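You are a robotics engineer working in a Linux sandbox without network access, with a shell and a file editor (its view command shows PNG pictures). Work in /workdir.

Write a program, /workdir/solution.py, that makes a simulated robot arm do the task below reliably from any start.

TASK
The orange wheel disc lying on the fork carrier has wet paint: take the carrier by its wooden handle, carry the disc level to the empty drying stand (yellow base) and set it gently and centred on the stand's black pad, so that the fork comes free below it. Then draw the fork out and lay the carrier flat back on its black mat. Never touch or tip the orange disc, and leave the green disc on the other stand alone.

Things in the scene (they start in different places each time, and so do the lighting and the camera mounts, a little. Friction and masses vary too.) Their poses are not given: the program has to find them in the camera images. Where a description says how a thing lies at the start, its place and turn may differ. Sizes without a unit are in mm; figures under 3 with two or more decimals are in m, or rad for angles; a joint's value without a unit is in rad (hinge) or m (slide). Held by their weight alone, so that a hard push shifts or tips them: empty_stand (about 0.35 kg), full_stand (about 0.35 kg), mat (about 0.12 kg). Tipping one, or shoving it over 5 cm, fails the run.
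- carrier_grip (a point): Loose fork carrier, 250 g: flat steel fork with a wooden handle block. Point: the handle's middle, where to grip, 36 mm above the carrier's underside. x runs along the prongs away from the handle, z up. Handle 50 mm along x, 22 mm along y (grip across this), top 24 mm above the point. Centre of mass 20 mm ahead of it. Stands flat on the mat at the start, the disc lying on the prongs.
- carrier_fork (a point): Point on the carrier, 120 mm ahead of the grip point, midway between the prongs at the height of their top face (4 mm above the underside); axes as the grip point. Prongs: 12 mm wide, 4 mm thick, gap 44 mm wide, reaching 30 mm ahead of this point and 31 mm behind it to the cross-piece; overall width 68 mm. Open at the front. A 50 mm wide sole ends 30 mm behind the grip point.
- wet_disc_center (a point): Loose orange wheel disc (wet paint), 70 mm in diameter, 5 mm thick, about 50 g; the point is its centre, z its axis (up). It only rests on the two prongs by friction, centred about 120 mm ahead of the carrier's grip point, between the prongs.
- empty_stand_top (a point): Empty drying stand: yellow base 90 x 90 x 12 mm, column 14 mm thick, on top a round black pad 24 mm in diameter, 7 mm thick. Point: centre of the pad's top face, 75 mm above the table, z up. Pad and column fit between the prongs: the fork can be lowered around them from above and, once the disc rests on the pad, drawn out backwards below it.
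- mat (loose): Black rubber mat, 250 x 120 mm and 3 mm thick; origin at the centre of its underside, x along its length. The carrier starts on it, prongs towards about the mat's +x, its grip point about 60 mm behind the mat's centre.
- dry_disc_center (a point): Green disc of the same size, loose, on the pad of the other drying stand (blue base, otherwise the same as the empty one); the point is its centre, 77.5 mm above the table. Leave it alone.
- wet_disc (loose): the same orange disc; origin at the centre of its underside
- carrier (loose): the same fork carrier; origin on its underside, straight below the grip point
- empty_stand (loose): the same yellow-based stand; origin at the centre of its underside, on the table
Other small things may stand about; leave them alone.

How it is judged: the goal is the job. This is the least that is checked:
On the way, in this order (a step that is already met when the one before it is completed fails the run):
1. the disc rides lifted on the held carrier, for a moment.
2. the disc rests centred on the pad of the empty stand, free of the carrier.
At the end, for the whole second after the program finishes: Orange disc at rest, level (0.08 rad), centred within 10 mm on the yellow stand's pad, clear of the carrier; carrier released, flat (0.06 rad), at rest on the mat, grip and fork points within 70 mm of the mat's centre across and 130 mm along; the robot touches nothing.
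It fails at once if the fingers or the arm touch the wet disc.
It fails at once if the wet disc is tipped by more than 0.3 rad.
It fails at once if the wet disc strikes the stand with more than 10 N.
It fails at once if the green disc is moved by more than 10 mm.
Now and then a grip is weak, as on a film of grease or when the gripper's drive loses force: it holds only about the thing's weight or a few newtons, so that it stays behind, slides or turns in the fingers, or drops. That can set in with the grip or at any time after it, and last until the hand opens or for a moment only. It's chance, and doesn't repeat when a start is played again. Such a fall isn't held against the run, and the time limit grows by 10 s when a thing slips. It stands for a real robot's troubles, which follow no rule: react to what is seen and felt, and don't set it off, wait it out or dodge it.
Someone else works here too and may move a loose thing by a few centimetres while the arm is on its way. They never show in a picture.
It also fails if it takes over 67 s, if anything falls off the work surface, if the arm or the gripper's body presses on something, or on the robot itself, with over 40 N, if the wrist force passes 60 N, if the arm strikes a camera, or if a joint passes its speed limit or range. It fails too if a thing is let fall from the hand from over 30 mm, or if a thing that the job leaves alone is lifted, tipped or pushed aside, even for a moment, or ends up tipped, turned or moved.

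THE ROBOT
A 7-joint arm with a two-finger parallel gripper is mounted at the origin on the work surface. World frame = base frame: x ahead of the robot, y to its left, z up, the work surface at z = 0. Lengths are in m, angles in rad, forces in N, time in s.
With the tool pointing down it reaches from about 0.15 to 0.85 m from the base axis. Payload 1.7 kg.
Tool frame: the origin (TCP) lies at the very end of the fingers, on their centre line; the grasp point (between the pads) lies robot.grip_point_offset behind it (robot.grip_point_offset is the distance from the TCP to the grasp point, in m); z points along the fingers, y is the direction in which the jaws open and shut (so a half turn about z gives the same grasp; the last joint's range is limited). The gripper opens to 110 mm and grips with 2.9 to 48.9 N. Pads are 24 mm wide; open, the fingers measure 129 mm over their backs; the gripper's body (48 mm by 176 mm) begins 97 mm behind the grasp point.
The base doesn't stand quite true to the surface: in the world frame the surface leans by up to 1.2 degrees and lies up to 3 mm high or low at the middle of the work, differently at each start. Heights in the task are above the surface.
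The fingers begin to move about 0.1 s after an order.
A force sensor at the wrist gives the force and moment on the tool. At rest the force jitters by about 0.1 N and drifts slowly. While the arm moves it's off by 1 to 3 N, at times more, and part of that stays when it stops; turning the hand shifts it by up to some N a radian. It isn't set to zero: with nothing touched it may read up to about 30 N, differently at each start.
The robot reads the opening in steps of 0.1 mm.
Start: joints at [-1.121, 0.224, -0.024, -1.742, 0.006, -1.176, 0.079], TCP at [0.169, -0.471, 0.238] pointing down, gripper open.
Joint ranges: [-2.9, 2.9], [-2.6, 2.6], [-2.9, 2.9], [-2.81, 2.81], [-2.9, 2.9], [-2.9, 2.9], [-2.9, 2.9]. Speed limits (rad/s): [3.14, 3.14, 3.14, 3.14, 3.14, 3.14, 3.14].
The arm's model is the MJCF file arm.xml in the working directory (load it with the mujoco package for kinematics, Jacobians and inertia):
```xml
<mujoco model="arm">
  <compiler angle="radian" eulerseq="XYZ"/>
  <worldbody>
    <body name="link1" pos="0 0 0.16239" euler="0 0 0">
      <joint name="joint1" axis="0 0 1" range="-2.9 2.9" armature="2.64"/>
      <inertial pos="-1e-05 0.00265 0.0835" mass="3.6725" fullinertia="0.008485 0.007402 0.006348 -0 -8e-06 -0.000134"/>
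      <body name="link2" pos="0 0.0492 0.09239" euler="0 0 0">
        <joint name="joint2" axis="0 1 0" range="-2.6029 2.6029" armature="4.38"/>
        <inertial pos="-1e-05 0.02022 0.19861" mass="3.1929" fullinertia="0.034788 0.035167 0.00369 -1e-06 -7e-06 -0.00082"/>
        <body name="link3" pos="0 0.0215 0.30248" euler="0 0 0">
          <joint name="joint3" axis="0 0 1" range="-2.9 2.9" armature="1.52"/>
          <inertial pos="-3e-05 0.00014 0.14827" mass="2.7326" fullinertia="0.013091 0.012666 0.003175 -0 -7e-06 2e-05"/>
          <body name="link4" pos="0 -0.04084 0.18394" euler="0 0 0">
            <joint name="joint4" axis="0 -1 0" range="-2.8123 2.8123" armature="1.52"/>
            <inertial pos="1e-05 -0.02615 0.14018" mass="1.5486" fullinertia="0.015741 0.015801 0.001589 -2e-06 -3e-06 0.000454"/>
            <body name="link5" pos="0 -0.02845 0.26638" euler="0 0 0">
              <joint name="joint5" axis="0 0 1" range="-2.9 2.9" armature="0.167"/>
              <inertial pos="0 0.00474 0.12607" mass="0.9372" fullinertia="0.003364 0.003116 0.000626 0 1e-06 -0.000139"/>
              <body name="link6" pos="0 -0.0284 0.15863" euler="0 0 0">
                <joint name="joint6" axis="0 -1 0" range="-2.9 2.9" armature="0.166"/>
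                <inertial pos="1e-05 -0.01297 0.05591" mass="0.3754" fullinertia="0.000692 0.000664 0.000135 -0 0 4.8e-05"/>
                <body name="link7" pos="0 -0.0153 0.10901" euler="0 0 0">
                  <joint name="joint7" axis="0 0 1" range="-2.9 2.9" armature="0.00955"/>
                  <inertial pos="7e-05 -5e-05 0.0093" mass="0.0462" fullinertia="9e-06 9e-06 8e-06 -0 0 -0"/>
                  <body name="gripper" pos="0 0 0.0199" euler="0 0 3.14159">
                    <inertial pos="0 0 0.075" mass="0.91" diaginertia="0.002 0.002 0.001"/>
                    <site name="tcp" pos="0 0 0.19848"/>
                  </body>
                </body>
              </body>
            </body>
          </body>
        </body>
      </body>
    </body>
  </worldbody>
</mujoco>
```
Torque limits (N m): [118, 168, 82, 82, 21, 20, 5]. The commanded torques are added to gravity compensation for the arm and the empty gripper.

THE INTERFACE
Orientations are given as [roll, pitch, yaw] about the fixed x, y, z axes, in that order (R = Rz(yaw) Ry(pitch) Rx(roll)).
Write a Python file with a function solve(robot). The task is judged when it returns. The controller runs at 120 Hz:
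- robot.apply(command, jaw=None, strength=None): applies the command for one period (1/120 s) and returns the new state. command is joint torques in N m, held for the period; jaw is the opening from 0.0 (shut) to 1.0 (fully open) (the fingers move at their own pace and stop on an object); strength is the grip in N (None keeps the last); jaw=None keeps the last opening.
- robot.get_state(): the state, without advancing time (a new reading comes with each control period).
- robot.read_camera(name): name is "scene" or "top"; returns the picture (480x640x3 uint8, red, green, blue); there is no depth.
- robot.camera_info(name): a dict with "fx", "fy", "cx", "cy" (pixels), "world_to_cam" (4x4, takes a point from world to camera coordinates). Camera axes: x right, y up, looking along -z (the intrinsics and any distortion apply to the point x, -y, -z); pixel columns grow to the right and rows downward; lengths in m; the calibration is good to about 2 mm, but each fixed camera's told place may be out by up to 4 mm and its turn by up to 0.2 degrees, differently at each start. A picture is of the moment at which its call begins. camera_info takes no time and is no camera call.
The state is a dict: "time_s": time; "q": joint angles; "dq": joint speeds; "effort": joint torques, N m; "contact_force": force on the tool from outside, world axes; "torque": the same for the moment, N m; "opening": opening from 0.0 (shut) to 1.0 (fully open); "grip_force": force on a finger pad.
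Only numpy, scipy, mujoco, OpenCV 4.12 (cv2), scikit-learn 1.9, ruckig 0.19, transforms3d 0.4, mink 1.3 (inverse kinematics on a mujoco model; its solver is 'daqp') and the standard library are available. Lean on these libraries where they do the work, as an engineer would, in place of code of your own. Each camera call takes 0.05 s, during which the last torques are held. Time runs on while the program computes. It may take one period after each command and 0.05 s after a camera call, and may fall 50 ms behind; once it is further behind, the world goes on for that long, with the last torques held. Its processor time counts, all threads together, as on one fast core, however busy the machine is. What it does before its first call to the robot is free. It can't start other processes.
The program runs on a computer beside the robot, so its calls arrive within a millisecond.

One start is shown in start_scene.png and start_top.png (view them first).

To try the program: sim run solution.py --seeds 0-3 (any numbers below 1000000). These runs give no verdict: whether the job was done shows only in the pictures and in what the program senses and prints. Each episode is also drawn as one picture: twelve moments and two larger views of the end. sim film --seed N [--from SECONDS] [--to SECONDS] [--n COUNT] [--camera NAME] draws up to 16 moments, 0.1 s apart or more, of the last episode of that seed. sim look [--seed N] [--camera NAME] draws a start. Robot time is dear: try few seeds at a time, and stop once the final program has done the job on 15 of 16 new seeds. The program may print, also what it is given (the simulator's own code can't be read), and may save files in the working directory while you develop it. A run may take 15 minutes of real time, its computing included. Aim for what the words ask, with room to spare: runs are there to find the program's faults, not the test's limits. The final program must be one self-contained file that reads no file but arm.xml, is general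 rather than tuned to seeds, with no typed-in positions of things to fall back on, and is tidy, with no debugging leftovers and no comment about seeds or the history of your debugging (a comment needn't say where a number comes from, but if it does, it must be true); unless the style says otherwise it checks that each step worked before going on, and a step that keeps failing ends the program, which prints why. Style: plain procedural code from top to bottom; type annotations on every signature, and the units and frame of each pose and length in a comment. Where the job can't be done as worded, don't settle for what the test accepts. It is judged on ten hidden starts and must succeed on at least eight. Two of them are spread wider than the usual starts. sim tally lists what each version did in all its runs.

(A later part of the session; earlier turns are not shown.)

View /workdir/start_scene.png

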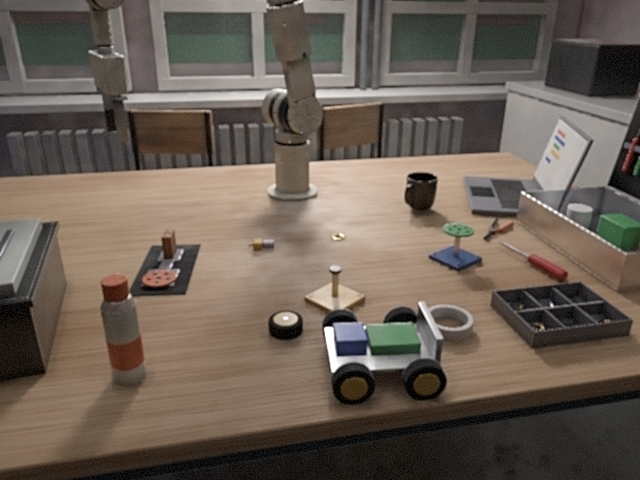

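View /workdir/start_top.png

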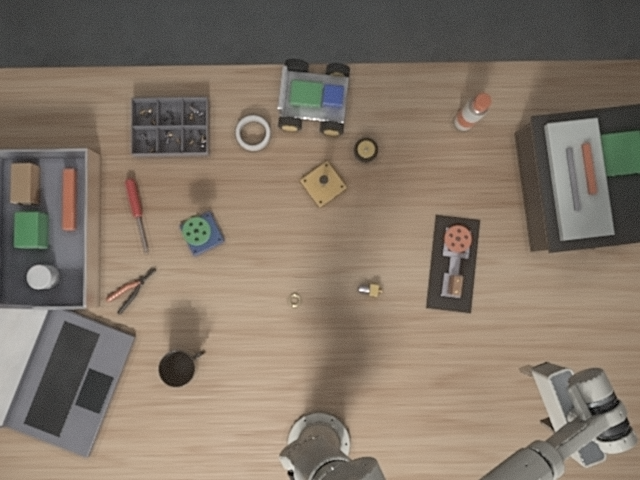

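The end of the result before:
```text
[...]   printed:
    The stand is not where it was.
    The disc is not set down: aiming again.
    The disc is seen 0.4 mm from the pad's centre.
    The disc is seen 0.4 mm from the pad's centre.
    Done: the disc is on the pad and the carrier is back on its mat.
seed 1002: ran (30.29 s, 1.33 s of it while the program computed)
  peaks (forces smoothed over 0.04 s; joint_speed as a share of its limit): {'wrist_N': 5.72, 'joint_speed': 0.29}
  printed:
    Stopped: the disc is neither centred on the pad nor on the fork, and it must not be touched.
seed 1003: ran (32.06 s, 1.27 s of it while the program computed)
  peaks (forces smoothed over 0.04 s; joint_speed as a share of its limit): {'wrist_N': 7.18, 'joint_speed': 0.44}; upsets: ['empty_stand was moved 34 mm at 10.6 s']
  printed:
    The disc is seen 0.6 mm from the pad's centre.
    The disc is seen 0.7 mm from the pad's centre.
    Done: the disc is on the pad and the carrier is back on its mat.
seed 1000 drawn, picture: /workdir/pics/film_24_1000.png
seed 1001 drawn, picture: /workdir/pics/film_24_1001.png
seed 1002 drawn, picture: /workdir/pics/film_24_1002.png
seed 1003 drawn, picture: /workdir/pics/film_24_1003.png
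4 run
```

View /workdir/pics/film_24_1000.png

View /workdir/pics/film_24_1002.png

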